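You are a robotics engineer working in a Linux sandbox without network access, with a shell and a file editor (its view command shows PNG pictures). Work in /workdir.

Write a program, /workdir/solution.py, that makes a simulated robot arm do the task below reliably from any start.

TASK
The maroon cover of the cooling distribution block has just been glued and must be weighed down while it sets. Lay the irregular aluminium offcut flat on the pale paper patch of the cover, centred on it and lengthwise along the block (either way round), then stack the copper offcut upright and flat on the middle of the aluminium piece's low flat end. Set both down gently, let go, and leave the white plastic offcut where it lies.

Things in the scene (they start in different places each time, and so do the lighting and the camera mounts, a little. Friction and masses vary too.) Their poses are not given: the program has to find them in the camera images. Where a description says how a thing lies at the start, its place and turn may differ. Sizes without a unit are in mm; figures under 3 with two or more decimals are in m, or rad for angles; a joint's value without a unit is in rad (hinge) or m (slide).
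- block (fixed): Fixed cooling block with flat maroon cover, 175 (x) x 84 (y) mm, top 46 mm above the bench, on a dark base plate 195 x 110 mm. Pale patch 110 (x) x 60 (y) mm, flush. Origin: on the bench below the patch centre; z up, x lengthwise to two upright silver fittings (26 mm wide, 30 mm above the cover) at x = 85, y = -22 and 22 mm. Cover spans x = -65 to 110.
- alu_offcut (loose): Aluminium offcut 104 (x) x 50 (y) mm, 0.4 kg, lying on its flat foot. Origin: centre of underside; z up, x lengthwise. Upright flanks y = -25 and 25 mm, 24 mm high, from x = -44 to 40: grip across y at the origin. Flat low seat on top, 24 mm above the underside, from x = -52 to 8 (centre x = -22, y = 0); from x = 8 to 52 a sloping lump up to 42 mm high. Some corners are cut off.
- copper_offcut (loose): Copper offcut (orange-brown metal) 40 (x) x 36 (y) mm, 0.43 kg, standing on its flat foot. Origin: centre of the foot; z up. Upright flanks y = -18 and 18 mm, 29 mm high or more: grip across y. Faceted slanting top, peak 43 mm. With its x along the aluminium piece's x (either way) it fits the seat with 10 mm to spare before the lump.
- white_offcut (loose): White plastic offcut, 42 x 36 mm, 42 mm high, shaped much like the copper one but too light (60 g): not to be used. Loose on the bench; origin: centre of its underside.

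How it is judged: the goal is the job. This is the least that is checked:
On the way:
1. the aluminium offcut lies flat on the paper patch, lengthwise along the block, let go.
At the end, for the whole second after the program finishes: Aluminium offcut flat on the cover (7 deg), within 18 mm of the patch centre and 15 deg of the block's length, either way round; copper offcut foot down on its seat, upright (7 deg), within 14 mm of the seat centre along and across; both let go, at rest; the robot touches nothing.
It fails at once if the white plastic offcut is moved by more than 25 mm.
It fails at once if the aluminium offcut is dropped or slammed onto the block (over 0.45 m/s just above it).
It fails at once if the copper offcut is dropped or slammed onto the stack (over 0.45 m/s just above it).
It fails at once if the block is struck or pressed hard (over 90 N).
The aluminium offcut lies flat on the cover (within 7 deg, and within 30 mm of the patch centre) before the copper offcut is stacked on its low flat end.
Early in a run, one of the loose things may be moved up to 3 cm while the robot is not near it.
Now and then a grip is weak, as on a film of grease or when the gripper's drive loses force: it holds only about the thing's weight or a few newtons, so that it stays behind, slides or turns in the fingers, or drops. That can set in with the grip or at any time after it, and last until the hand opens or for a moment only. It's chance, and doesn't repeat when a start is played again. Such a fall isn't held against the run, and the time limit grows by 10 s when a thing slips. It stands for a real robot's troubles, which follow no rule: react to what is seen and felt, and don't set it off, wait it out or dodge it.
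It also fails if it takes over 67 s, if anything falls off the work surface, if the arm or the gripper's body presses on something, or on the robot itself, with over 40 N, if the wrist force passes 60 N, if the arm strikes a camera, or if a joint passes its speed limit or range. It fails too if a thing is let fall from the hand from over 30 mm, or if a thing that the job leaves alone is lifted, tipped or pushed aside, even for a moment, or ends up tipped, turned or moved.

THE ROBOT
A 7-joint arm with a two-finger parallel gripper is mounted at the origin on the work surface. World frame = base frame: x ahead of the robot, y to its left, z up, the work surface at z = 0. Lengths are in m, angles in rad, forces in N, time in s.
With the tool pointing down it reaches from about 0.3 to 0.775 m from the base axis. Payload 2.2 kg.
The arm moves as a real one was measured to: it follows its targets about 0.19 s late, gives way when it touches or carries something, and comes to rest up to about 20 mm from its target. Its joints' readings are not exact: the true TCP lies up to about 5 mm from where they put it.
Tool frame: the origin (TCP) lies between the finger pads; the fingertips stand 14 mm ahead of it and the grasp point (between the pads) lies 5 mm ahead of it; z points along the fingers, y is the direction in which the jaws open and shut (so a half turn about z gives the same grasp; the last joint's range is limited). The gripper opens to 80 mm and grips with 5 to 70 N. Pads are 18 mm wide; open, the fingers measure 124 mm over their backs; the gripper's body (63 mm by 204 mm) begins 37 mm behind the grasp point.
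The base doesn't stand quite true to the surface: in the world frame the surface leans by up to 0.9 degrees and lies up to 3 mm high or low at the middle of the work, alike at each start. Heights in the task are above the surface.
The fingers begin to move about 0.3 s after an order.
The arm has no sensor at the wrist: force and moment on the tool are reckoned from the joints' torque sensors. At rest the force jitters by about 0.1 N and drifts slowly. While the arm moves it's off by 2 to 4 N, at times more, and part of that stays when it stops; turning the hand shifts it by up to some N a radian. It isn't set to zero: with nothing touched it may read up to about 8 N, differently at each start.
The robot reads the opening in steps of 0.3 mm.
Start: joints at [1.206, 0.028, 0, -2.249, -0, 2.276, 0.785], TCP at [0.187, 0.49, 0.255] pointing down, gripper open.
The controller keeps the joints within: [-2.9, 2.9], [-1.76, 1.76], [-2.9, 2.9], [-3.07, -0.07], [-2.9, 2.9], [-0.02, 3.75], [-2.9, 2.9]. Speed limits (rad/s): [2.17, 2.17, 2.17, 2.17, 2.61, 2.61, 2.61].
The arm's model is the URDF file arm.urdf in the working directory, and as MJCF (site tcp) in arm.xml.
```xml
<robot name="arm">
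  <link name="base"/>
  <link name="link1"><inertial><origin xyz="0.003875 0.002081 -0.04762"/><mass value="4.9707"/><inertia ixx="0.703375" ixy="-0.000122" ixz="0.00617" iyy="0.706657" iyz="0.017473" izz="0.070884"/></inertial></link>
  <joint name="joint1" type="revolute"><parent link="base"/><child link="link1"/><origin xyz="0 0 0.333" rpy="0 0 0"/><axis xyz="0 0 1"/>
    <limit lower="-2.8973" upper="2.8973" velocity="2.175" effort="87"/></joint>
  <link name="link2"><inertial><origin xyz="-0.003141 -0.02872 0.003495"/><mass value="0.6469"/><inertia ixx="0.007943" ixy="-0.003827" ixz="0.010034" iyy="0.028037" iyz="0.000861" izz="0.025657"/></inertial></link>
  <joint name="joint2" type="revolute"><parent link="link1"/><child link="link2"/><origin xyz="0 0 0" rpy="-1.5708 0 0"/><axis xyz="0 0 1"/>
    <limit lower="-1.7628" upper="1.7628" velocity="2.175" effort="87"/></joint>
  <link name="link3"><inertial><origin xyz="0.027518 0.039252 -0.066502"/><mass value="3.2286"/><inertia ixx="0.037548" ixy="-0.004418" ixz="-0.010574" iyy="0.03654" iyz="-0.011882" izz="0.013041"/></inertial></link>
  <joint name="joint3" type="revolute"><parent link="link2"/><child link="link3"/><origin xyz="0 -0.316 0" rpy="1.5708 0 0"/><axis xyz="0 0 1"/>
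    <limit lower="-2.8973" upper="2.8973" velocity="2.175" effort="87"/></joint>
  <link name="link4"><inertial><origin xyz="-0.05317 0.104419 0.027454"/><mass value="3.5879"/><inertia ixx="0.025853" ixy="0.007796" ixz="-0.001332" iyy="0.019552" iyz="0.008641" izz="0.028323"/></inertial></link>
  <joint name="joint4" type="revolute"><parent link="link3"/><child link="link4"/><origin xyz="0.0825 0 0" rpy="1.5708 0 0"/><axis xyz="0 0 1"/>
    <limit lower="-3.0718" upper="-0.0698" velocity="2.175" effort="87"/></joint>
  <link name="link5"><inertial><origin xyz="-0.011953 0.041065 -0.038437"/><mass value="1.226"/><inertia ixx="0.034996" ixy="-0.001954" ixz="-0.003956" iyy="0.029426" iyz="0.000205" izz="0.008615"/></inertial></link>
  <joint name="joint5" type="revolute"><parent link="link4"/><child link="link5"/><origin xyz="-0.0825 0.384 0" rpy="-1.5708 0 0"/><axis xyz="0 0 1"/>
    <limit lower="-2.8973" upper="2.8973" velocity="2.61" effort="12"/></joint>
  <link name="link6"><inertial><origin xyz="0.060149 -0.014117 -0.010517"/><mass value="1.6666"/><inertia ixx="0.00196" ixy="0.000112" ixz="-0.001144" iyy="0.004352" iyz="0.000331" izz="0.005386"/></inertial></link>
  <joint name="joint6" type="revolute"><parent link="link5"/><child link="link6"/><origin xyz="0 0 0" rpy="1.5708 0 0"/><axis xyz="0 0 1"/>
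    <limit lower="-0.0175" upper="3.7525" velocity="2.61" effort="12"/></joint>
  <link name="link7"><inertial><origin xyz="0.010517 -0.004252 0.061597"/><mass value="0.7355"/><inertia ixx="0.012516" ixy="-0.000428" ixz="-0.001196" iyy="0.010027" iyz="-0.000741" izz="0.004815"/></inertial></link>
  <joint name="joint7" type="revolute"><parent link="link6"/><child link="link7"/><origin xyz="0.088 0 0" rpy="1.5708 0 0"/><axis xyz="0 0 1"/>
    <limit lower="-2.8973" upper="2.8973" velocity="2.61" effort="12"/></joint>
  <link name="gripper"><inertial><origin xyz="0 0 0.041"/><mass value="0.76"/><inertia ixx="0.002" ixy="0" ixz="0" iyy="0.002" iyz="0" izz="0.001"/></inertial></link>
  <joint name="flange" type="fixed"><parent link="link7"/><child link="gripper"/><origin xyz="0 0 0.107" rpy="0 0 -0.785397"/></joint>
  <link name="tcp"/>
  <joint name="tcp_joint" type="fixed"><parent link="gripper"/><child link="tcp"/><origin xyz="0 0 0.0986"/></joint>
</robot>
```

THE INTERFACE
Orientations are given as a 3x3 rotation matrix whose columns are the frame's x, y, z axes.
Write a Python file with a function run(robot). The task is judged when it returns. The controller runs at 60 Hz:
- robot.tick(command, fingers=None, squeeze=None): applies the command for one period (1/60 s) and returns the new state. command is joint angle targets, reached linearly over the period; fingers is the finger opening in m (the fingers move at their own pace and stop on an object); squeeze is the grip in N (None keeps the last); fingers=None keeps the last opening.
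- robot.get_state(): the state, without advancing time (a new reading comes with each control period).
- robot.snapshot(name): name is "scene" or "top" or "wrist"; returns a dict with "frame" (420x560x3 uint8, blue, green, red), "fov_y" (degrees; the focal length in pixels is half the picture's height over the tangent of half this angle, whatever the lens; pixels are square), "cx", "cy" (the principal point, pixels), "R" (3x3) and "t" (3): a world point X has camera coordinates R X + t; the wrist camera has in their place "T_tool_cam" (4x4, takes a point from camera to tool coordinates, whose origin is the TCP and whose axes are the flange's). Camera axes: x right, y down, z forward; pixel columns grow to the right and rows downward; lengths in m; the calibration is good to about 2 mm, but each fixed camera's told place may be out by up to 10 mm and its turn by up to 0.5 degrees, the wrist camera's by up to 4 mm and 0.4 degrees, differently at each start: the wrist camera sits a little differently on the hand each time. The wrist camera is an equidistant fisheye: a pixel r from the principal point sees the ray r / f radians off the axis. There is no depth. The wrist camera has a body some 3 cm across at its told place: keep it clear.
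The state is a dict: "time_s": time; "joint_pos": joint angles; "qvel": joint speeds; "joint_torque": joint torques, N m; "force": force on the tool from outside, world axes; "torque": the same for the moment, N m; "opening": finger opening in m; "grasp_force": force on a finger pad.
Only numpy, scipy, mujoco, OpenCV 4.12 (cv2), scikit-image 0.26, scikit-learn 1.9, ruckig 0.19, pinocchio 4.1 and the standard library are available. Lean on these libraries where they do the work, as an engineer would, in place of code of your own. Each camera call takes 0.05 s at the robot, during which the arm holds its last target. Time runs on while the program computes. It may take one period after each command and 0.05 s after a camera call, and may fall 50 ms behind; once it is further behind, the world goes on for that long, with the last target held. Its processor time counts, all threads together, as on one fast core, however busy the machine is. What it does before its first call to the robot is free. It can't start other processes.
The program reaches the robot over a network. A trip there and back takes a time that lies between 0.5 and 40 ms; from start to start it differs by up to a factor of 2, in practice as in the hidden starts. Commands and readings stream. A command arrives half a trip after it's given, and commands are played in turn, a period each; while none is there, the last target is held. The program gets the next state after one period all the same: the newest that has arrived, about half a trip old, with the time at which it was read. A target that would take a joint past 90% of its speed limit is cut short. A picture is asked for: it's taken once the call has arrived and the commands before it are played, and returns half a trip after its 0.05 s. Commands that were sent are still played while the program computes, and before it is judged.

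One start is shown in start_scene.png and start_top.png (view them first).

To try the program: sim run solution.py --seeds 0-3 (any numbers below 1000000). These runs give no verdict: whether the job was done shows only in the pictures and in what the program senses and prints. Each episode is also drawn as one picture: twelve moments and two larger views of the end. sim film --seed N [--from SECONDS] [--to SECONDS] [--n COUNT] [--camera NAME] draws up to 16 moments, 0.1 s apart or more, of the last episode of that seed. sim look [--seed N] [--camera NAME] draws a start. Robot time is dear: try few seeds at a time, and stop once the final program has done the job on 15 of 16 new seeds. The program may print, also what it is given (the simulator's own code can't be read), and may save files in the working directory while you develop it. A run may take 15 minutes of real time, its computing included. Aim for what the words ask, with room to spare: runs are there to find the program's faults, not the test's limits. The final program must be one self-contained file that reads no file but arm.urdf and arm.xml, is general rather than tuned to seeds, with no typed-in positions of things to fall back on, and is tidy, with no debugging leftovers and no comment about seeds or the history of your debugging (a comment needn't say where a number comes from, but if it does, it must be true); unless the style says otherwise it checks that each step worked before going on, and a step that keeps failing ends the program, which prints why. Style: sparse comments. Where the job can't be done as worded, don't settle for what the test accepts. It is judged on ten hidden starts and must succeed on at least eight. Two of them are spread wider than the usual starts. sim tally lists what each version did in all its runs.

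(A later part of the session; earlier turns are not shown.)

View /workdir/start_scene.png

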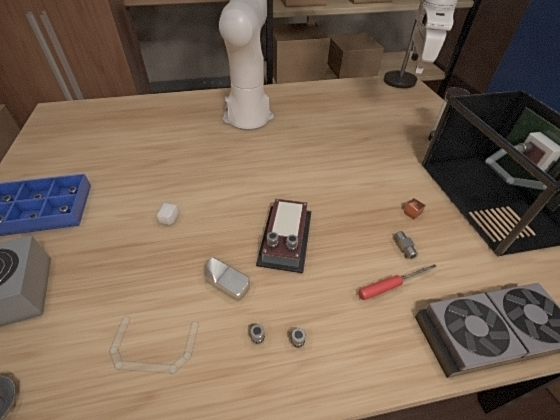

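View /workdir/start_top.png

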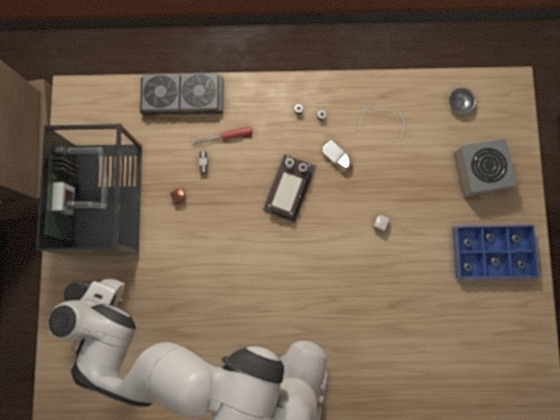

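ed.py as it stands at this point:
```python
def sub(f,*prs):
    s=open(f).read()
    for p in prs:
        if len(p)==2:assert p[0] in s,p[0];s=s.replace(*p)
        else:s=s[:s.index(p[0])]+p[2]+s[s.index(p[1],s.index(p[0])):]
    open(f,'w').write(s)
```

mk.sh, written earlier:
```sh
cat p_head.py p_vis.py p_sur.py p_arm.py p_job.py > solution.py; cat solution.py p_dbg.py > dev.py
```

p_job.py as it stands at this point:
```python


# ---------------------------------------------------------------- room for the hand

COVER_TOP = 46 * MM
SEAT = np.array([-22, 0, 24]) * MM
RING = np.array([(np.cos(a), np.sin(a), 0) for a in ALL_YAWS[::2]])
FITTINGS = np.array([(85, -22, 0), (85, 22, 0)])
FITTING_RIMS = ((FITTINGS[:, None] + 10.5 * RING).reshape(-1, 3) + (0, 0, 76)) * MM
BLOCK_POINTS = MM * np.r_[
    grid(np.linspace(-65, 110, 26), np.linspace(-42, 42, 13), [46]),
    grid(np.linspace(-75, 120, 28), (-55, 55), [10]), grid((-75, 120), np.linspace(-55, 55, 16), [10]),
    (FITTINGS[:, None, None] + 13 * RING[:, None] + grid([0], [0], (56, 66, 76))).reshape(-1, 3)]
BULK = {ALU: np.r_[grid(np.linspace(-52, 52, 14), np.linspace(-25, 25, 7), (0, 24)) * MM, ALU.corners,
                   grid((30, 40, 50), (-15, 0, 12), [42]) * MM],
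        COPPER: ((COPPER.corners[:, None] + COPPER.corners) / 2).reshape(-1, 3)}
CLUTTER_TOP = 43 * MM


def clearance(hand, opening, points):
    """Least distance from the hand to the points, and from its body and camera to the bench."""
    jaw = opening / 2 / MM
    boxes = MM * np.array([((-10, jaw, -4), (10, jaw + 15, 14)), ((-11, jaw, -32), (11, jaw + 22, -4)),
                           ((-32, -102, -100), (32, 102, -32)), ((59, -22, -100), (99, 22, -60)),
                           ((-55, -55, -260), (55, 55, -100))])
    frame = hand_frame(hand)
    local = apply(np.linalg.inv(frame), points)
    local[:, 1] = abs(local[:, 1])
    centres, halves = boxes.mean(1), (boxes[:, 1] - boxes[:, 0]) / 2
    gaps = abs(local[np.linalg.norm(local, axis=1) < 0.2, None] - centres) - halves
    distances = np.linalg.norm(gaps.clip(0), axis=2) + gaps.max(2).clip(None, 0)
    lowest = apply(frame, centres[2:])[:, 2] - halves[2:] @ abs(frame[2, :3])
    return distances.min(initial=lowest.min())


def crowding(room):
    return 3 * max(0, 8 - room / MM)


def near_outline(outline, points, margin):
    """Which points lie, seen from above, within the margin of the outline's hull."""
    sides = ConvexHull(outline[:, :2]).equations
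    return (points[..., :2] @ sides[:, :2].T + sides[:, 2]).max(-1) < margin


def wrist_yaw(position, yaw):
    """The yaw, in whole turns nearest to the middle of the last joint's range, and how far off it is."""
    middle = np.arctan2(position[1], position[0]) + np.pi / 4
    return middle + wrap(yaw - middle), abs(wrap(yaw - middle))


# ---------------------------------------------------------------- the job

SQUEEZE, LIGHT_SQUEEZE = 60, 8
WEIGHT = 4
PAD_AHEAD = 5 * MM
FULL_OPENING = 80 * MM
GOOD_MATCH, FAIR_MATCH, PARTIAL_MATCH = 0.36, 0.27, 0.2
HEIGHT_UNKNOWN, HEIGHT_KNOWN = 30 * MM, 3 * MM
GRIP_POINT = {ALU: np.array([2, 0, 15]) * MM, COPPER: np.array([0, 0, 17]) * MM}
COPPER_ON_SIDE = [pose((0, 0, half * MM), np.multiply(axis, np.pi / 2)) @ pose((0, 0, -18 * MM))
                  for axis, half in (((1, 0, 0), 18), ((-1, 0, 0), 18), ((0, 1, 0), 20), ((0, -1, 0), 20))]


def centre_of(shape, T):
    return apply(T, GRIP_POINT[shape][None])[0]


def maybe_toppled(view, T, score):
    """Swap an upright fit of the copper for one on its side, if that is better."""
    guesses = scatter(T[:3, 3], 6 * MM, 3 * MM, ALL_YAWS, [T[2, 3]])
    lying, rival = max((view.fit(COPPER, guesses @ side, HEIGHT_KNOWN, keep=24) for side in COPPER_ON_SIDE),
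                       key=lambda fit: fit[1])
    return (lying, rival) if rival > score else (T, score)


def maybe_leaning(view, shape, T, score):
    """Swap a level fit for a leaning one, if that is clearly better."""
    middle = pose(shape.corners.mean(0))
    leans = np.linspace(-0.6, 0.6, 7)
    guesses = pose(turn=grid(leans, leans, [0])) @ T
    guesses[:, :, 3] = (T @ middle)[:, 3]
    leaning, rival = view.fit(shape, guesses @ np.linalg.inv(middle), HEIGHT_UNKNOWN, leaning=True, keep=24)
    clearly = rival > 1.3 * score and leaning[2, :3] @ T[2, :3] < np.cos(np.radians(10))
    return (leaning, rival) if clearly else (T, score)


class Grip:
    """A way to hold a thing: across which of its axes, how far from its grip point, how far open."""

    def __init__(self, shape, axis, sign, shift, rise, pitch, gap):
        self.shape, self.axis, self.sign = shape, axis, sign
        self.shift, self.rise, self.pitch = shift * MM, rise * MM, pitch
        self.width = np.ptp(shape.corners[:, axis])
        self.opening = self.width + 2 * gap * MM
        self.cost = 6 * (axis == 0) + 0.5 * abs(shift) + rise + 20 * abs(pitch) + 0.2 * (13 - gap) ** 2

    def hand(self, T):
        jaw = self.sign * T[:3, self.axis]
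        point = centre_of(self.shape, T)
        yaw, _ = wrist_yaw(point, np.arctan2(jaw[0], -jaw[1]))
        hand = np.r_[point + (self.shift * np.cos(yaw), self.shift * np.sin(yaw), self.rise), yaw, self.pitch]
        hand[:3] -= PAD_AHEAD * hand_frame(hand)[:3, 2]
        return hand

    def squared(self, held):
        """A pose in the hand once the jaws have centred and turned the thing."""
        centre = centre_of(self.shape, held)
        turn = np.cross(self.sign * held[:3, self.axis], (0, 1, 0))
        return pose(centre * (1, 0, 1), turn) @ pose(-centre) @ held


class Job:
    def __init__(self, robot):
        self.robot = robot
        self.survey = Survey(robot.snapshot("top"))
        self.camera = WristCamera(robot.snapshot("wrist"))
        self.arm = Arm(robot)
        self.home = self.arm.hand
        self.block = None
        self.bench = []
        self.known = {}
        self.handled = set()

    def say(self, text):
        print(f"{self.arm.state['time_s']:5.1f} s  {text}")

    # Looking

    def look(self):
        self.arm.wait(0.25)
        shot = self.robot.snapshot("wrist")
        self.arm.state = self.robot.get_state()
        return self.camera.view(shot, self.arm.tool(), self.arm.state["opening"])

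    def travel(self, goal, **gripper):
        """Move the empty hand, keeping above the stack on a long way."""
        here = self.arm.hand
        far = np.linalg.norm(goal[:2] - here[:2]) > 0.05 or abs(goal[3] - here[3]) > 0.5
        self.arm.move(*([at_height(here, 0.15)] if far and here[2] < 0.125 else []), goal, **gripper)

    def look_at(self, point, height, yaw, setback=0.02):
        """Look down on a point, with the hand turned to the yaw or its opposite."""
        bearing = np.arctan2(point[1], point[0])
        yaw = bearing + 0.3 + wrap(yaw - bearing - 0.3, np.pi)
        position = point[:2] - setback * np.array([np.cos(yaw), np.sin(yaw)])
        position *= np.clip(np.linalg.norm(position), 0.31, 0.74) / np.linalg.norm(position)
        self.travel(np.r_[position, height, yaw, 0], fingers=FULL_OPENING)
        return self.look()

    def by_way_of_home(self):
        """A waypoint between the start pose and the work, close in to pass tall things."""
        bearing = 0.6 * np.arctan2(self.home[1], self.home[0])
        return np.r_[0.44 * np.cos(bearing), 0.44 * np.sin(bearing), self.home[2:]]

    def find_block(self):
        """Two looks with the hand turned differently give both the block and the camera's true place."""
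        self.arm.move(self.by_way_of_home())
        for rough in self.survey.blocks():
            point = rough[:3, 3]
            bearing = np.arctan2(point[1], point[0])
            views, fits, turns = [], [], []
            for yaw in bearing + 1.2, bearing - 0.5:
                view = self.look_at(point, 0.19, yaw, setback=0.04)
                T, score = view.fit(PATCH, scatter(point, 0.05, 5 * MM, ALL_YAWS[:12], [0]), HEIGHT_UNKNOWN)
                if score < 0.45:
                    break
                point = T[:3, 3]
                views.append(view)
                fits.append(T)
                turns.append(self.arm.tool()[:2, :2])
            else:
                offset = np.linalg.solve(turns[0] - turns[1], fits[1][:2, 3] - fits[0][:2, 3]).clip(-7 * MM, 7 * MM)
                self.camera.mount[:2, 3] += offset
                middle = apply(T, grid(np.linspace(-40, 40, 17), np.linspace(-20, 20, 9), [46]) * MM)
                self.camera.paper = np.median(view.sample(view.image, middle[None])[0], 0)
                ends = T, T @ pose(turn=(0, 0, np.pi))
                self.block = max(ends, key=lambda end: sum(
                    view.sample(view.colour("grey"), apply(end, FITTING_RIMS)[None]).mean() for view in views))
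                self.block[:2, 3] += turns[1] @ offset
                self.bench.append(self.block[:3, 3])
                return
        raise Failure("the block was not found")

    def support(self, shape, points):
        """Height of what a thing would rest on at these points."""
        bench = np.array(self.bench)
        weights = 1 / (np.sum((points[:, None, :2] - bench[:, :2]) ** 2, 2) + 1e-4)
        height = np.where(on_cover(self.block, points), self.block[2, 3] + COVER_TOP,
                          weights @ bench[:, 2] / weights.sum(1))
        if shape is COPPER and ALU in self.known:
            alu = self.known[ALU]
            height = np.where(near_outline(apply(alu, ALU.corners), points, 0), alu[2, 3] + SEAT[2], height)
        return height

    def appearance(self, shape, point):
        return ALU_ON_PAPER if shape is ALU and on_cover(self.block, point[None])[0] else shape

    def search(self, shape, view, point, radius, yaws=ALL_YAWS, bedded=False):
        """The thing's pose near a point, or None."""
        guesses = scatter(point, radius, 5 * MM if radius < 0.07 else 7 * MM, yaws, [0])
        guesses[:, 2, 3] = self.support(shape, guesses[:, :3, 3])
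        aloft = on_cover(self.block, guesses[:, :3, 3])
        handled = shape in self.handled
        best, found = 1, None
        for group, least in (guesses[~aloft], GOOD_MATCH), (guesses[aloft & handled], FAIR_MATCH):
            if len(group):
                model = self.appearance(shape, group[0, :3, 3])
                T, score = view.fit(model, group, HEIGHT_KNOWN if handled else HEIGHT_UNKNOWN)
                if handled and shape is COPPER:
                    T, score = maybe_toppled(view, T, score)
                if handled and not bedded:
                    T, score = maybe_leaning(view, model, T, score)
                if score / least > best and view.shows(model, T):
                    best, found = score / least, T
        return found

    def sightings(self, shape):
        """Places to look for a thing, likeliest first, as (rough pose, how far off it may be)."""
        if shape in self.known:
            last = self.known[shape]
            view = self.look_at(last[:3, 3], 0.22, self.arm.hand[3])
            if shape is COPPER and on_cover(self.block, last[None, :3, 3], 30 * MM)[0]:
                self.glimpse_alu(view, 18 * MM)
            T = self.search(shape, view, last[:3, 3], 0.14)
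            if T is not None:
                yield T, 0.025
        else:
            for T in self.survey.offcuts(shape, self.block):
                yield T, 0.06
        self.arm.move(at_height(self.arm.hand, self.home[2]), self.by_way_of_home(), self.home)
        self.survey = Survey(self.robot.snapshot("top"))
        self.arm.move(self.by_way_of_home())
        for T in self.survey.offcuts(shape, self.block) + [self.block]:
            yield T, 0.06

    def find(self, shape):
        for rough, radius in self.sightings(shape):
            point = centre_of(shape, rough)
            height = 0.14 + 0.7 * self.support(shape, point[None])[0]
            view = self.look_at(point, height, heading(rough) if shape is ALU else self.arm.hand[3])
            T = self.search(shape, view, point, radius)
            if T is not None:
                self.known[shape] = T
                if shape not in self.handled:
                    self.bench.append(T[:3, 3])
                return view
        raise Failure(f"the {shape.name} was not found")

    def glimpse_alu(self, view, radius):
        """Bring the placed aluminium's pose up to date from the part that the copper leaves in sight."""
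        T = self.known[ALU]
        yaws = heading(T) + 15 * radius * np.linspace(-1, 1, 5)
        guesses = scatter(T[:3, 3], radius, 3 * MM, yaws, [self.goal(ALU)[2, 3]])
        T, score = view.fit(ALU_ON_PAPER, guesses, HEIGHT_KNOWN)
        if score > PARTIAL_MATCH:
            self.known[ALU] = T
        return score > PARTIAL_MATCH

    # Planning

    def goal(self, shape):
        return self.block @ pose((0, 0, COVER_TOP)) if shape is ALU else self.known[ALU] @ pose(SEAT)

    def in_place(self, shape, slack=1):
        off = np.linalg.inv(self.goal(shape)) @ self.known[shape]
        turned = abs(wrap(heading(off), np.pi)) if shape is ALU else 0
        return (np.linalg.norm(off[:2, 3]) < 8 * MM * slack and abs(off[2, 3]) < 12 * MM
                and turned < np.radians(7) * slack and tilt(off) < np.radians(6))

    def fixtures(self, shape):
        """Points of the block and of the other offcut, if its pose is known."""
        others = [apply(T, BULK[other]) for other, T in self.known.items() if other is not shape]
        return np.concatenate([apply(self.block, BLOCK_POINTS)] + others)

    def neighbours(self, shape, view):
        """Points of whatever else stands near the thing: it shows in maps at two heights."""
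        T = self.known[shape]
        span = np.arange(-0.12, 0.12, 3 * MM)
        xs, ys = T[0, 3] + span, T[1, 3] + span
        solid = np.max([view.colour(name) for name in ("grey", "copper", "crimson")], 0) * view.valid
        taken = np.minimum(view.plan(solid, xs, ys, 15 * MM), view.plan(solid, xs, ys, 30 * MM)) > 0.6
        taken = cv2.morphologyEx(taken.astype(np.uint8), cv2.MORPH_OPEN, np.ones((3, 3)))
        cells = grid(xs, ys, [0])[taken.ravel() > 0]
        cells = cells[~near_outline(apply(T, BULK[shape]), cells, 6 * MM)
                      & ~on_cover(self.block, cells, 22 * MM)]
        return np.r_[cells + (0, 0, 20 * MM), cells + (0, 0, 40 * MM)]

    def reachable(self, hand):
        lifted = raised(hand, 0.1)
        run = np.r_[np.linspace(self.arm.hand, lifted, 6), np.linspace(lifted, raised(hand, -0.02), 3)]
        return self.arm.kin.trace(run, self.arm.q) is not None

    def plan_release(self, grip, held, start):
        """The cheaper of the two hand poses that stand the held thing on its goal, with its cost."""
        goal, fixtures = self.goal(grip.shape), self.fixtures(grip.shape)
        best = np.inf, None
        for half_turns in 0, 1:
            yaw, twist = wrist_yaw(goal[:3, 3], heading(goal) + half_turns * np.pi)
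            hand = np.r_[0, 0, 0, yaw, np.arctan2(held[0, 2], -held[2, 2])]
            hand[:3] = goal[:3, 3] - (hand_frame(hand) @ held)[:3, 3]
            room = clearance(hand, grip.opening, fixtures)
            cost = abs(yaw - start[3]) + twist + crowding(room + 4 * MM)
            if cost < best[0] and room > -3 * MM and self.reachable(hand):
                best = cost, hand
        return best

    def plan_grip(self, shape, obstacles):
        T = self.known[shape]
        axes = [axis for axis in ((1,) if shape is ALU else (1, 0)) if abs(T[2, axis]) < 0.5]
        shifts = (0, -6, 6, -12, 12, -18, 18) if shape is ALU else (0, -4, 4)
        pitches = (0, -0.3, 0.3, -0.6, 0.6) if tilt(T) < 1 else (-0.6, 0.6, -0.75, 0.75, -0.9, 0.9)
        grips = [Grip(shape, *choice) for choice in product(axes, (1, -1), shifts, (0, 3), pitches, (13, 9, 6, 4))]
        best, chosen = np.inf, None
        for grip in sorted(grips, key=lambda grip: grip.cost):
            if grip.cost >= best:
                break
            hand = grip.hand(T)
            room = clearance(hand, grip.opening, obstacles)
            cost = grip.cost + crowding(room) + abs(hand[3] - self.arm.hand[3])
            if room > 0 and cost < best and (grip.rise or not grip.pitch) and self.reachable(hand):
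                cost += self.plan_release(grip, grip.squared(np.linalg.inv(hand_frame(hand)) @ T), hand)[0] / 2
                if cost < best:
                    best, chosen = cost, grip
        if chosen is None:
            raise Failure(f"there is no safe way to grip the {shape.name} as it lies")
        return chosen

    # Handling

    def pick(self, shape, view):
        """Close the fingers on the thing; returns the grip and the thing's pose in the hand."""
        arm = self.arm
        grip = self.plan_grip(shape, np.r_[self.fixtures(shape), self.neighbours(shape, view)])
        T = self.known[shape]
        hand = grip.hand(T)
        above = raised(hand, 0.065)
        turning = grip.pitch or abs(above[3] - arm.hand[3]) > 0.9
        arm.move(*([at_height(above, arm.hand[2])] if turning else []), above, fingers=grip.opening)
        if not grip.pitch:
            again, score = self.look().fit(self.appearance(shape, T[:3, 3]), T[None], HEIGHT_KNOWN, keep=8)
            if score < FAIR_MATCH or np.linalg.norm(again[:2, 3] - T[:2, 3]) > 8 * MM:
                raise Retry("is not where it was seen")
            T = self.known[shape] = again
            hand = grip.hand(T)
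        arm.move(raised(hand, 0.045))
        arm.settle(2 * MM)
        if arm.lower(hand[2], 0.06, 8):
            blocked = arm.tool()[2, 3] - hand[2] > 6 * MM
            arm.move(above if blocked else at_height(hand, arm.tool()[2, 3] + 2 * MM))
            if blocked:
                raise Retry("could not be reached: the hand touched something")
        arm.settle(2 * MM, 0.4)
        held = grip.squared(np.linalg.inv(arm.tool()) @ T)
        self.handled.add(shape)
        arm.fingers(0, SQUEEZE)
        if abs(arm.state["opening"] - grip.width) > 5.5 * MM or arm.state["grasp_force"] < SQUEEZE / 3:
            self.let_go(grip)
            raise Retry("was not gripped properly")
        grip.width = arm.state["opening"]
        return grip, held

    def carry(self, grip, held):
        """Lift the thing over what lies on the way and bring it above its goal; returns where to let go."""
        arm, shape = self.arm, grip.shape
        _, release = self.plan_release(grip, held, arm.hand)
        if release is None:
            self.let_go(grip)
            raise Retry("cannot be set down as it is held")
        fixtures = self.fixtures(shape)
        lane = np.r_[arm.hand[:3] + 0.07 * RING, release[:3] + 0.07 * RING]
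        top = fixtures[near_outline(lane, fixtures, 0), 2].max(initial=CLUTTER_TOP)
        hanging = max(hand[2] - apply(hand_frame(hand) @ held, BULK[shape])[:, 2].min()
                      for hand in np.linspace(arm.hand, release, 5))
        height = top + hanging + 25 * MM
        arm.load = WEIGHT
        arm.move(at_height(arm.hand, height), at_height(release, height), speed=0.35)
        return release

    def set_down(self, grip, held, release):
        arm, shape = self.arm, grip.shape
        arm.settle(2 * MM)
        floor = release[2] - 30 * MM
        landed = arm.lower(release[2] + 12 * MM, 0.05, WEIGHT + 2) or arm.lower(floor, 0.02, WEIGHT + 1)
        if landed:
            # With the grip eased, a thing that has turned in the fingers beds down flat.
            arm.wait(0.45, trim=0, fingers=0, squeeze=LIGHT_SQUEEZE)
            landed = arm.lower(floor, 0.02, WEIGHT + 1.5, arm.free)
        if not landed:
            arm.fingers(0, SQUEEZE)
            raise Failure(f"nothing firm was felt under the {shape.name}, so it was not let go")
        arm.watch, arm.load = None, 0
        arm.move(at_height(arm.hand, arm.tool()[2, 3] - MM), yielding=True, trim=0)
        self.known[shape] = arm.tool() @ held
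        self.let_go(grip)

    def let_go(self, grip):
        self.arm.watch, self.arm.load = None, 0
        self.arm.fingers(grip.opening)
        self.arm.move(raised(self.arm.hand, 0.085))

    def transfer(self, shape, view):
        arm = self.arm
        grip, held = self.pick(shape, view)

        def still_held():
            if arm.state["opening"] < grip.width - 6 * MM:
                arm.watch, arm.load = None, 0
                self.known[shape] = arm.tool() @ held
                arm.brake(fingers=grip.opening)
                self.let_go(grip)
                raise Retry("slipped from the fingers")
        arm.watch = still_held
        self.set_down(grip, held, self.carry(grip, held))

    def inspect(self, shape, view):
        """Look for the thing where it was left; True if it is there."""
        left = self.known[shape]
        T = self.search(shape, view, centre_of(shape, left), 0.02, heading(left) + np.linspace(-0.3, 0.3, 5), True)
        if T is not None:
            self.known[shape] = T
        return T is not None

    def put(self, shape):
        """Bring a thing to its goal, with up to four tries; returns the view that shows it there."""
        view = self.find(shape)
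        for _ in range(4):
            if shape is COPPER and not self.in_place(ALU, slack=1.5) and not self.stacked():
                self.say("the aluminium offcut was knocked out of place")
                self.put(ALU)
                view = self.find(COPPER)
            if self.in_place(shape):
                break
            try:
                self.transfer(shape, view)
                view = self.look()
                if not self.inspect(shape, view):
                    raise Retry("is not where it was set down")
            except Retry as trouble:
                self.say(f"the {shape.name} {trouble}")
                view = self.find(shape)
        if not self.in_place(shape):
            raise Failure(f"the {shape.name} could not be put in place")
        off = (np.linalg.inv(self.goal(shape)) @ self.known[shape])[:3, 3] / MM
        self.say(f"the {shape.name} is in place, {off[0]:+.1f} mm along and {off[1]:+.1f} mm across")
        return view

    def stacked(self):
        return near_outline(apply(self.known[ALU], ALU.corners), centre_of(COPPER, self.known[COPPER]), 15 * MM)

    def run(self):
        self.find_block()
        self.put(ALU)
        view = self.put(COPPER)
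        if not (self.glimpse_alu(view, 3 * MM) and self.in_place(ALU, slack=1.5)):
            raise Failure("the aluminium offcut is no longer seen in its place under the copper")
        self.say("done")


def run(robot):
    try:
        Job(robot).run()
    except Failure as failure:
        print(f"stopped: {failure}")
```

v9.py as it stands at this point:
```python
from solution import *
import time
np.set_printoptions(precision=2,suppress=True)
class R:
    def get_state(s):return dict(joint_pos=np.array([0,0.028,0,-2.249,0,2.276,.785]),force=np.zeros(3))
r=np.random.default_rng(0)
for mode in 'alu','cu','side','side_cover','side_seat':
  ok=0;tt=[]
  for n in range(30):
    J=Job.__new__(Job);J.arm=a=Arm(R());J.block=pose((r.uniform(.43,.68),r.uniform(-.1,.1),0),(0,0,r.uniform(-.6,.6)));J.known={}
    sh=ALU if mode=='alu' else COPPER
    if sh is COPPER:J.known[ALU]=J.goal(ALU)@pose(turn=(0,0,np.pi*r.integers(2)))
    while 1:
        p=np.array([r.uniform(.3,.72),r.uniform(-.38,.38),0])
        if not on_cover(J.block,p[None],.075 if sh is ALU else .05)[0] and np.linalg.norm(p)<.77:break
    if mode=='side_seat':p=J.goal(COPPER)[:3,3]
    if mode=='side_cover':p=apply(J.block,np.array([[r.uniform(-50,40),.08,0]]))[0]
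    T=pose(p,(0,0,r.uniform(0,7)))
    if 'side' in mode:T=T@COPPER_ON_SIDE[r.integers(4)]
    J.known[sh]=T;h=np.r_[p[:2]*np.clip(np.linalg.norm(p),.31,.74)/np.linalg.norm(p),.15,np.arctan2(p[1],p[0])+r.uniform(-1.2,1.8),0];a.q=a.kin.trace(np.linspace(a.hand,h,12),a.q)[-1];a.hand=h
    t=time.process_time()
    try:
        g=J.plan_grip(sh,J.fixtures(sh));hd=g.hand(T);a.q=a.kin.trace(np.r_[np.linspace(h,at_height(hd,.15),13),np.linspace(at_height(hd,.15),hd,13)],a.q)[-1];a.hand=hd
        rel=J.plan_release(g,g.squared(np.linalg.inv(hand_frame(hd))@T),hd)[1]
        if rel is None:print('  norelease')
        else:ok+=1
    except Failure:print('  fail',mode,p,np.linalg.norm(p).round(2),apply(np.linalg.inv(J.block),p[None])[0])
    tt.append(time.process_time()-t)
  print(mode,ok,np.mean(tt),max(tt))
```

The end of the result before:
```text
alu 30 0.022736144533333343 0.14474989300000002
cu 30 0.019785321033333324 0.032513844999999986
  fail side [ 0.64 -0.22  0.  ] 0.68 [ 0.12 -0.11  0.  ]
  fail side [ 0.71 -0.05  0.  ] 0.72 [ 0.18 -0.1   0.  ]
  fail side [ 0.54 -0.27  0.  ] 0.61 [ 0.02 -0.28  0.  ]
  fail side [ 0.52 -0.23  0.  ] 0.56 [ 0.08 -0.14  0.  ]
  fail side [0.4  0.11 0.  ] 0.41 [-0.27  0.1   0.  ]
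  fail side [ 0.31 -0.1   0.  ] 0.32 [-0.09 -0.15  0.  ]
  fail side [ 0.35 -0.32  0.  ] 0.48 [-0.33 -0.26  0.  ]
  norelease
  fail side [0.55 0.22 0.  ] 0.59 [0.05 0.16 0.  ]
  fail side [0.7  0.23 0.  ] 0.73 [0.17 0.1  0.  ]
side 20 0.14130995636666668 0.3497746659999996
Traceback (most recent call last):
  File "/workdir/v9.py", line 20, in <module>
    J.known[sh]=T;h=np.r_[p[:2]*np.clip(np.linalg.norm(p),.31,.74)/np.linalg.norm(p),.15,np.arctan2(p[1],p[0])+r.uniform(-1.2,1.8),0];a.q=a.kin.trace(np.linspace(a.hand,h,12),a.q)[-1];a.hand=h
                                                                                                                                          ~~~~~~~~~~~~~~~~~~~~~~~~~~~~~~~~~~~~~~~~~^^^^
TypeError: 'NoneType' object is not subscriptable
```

```bash
cd /workdir; python3 - <<'E'
from ed import sub
sub('p_job.py',("        best, found = 1, None","    def sightings",'''        fits = []
        for group in guesses[~aloft], guesses[aloft & handled]:
            if len(group):
                model = self.appearance(shape, group[0, :3, 3])
                T, score = view.fit(model, group, HEIGHT_KNOWN if handled else HEIGHT_UNKNOWN)
                if handled and shape is COPPER:
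                    T, score = maybe_toppled(view, T, score)
                fits.append((score, model, T))
        if not fits:
            return None
        score, model, T = max(fits, key=lambda fit: fit[0])
        if handled and not bedded:
            T, score = maybe_leaning(view, model, T, score)
        return T if score > GOOD_MATCH and view.shows(model, T) else None

'''),("0.36, 0.27, 0.2","0.32, 0.27, 0.2"))
sub('v9.py',("r.uniform(-50,40),.08","r.uniform(-.05,.04),.09"),("    except Failure:print(","""    except Failure:
        for sg in 1,-1:
            o=[]
            for pt in (-.9,-.75,-.6,.6,.75,.9):
                g=Grip(sh,int(abs(T[2,1])<.5),sg,0,3,pt,9);hd=g.hand(T);o.append((round(clearance(hd,g.opening,J.fixtures(sh))*1e3),int(J.reachable(hd)),int(J.plan_release(g,g.squared(np.linalg.inv(hand_frame(hd))@T),hd)[0]<1e9)))
            print('     ',round(hd[3]-np.arctan2(p[1],p[0]),1),o)
        print("""))
E
sh mk.sh; OMP_NUM_THREADS=1 python3 v9.py | head -70
```

```text
alu 30 0.01937588929999999 0.133810229
cu 30 0.01630626403333332 0.02660738000000018
      -2.3 [(-14, 1, 0), (3, 1, 0), (21, 1, 0), (-26, 0, 0), (-31, 0, 1), (-32, 0, 1)]
      0.8 [(-32, 0, 1), (-31, 1, 1), (-26, 1, 0), (25, 1, 0), (26, 1, 0), (21, 1, 0)]
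  fail side [ 0.64 -0.22  0.  ] 0.68 [ 0.12 -0.11  0.  ]
      1.3 [(-16, 0, 1), (-6, 0, 1), (-5, 1, 0), (14, 1, 0), (19, 1, 0), (19, 1, 0)]
      -1.9 [(-16, 1, 0), (1, 1, 0), (14, 1, 0), (-5, 0, 0), (-6, 0, 0), (-6, 0, 1)]
  fail side [ 0.71 -0.05  0.  ] 0.72 [ 0.18 -0.1   0.  ]
      2.1 [(-16, 1, 1), (1, 1, 0), (19, 1, 0), (33, 1, 0), (26, 1, 0), (19, 1, 0)]
      -1.0 [(-16, 1, 0), (1, 1, 0), (19, 1, 0), (33, 0, 0), (26, 0, 1), (19, 0, 1)]
  fail side [ 0.54 -0.27  0.  ] 0.61 [ 0.02 -0.28  0.  ]
      1.2 [(-20, 1, 1), (-9, 1, 1), (-6, 1, 0), (33, 1, 0), (26, 1, 0), (19, 1, 0)]
      -2.0 [(-16, 1, 0), (1, 1, 0), (19, 1, 0), (1, 0, 1), (-9, 0, 1), (-20, 0, 1)]
  fail side [ 0.52 -0.23  0.  ] 0.56 [ 0.08 -0.14  0.  ]
      3.1 [(-16, 0, 1), (1, 0, 0), (19, 0, 0), (33, 1, 0), (26, 1, 0), (19, 1, 0)]
      0.0 [(-16, 1, 0), (1, 1, 0), (19, 1, 0), (33, 0, 0), (26, 0, 0), (19, 0, 1)]
  fail side [0.4  0.11 0.  ] 0.41 [-0.27  0.1   0.  ]
      0.5 [(-14, 1, 0), (3, 1, 0), (15, 1, 0), (35, 0, 0), (28, 0, 0), (21, 0, 0)]
      3.6 [(-14, 0, 0), (3, 0, 0), (21, 0, 0), (20, 0, 1), (8, 0, 1), (-1, 0, 1)]
  fail side [ 0.31 -0.1   0.  ] 0.32 [-0.09 -0.15  0.  ]
      -0.2 [(-14, 1, 0), (3, 1, 0), (21, 1, 0), (35, 0, 0), (28, 0, 1), (21, 0, 1)]
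      3.0 [(-14, 0, 1), (3, 0, 1), (21, 0, 0), (35, 1, 0), (28, 1, 0), (21, 1, 0)]
  fail side [ 0.35 -0.32  0.  ] 0.48 [-0.33 -0.26  0.  ]
  norelease
      -2.2 [(-14, 1, 1), (-6, 1, 1), (-11, 1, 0), (35, 0, 0), (28, 0, 0), (21, 0, 0)]
      0.9 [(-14, 1, 0), (3, 1, 0), (21, 1, 0), (14, 1, 0), (-2, 1, 0), (-14, 1, 1)]
  fail side [0.55 0.22 0.  ] 0.59 [0.05 0.16 0.  ]
      3.7 [(-21, 0, 1), (-9, 0, 1), (-17, 0, 0), (35, 0, 0), (28, 0, 0), (21, 0, 0)]
      0.5 [(-14, 0, 0), (3, 0, 0), (21, 0, 0), (3, 1, 0), (-9, 1, 0), (-21, 0, 1)]
  fail side [0.7  0.23 0.  ] 0.73 [0.17 0.1  0.  ]
side 20 0.16751209946666668 0.5066945089999999
      0.7 [(-15, 1, 0), (-12, 1, 0), (-12, 1, 0), (-25, 1, 0), (-29, 1, 0), (-31, 1, 1)]
      3.8 [(-31, 0, 1), (-29, 0, 1), (-25, 0, 1), (-12, 1, 0), (-12, 1, 0), (-15, 1, 0)]
  fail side_cover [0.58 0.07 0.  ] 0.58 [-0.03  0.09  0.  ]
      -1.3 [(-31, 1, 1), (-29, 1, 1), (-25, 1, 1), (13, 0, 0), (14, 0, 0), (15, 0, 0)]
      1.8 [(-14, 1, 0), (3, 1, 0), (13, 1, 0), (-25, 1, 1), (-29, 1, 1), (-31, 1, 1)]
  fail side_cover [ 0.41 -0.03  0.  ] 0.41 [-0.03  0.09  0.  ]
      2.6 [(-30, 1, 0), (-29, 1, 0), (-31, 1, 0), (-20, 0, 0), (-30, 0, 1), (-32, 0, 1)]
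      -0.6 [(-32, 0, 1), (-30, 0, 0), (-20, 0, 0), (-31, 1, 0), (-29, 0, 0), (-30, 0, 0)]
  fail side_cover [0.67 0.14 0.  ] 0.69 [0.02 0.09 0.  ]
      0.3 [(-29, 1, 1), (-29, 1, 1), (-29, 1, 0), (-26, 0, 0), (-30, 0, 0), (-29, 0, 0)]
      3.4 [(-29, 0, 0), (-30, 0, 0), (-26, 0, 0), (-29, 1, 0), (-29, 1, 0), (-29, 1, 1)]
  fail side_cover [0.45 0.19 0.  ] 0.49 [0.03 0.09 0.  ]
      3.0 [(-30, 0, 0), (-29, 0, 0), (-31, 0, 0), (-20, 1, 1), (-27, 1, 1), (-28, 1, 1)]
      -0.1 [(-28, 1, 1), (-27, 1, 1), (-20, 1, 1), (-31, 0, 0), (-29, 0, 0), (-30, 0, 0)]
  fail side_cover [0.52 0.11 0.  ] 0.54 [0.   0.09 0.  ]
      3.3 [(-30, 0, 1), (-29, 0, 1), (-26, 0, 0), (3, 1, 0), (6, 1, 0), (6, 1, 0)]
      0.2 [(-14, 1, 0), (3, 1, 0), (3, 1, 0), (-26, 0, 1), (-29, 0, 1), (-30, 0, 1)]
  fail side_cover [0.51 0.05 0.  ] 0.51 [-0.02  0.09  0.  ]
      -2.2 [(-29, 1, 1), (-31, 1, 1), (-26, 1, 1), (-23, 0, 0), (-21, 0, 0), (-20, 0, 0)]
      0.9 [(-20, 1, 0), (-21, 1, 0), (-23, 1, 0), (-26, 1, 1), (-31, 0, 1), (-29, 0, 1)]
  fail side_cover [0.5  0.04 0.  ] 0.5 [0.01 0.09 0.  ]
      3.1 [(-29, 0, 0), (-28, 0, 0), (-22, 0, 0), (-29, 1, 0), (-30, 1, 0), (-31, 1, 1)]
      0.0 [(-31, 1, 1), (-30, 1, 1), (-29, 1, 0), (-22, 0, 0), (-28, 0, 0), (-29, 0, 0)]
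  fail side_cover [0.56 0.06 0.  ] 0.56 [0.04 0.09 0.  ]
      3.2 [(-16, 0, 1), (-15, 0, 1), (-17, 0, 1), (-26, 1, 0), (-30, 1, 0), (-29, 1, 0)]
      0.1 [(-29, 1, 0), (-30, 1, 0), (-26, 1, 0), (-17, 0, 0), (-15, 0, 0), (-11, 0, 1)]
  fail side_cover [0.46 0.06 0.  ] 0.47 [-0.01  0.09  0.  ]
      1.7 [(-16, 1, 0), (1, 1, 0), (6, 1, 0), (-25, 1, 1), (-30, 1, 1), (-31, 1, 1)]
      -1.4 [(-31, 1, 1), (-30, 1, 1), (-25, 1, 0), (6, 0, 0), (6, 0, 0), (5, 0, 0)]
  fail side_cover [0.6  0.04 0.  ] 0.6 [-0.03  0.09  0.  ]
      1.6 [(-16, 1, 0), (1, 1, 0), (19, 1, 0), (-17, 1, 0), (-27, 1, 0), (-32, 1, 1)]
      -1.5 [(-32, 1, 1), (-27, 1, 1), (-19, 1, 1), (24, 0, 0), (25, 0, 0), (19, 0, 0)]
  fail side_cover [ 0.64 -0.01  0.  ] 0.64 [0.02 0.09 0.  ]
      2.9 [(-31, 1, 0), (-29, 1, 0), (-24, 1, 0), (-19, 1, 1), (-12, 0, 1), (-11, 0, 1)]
      -0.2 [(-14, 0, 1), (-12, 0, 1), (-19, 1, 1), (-24, 0, 0), (-29, 0, 0), (-31, 0, 0)]
  fail side_cover [0.63 0.13 0.  ] 0.64 [0.03 0.09 0.  ]
      -1.0 [(-29, 1, 0), (-30, 1, 0), (-26, 1, 0), (-12, 0, 1), (-13, 0, 1), (-15, 0, 1)]
      2.1 [(-16, 1, 1), (-13, 1, 1), (-12, 1, 0), (-26, 1, 0), (-30, 1, 0), (-29, 1, 0)]
  fail side_cover [0.56 0.1  0.  ] 0.57 [0.03 0.09 0.  ]
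Exception ignored on flushing sys.stdout:
BrokenPipeError: [Errno 32] Broken pipe
```

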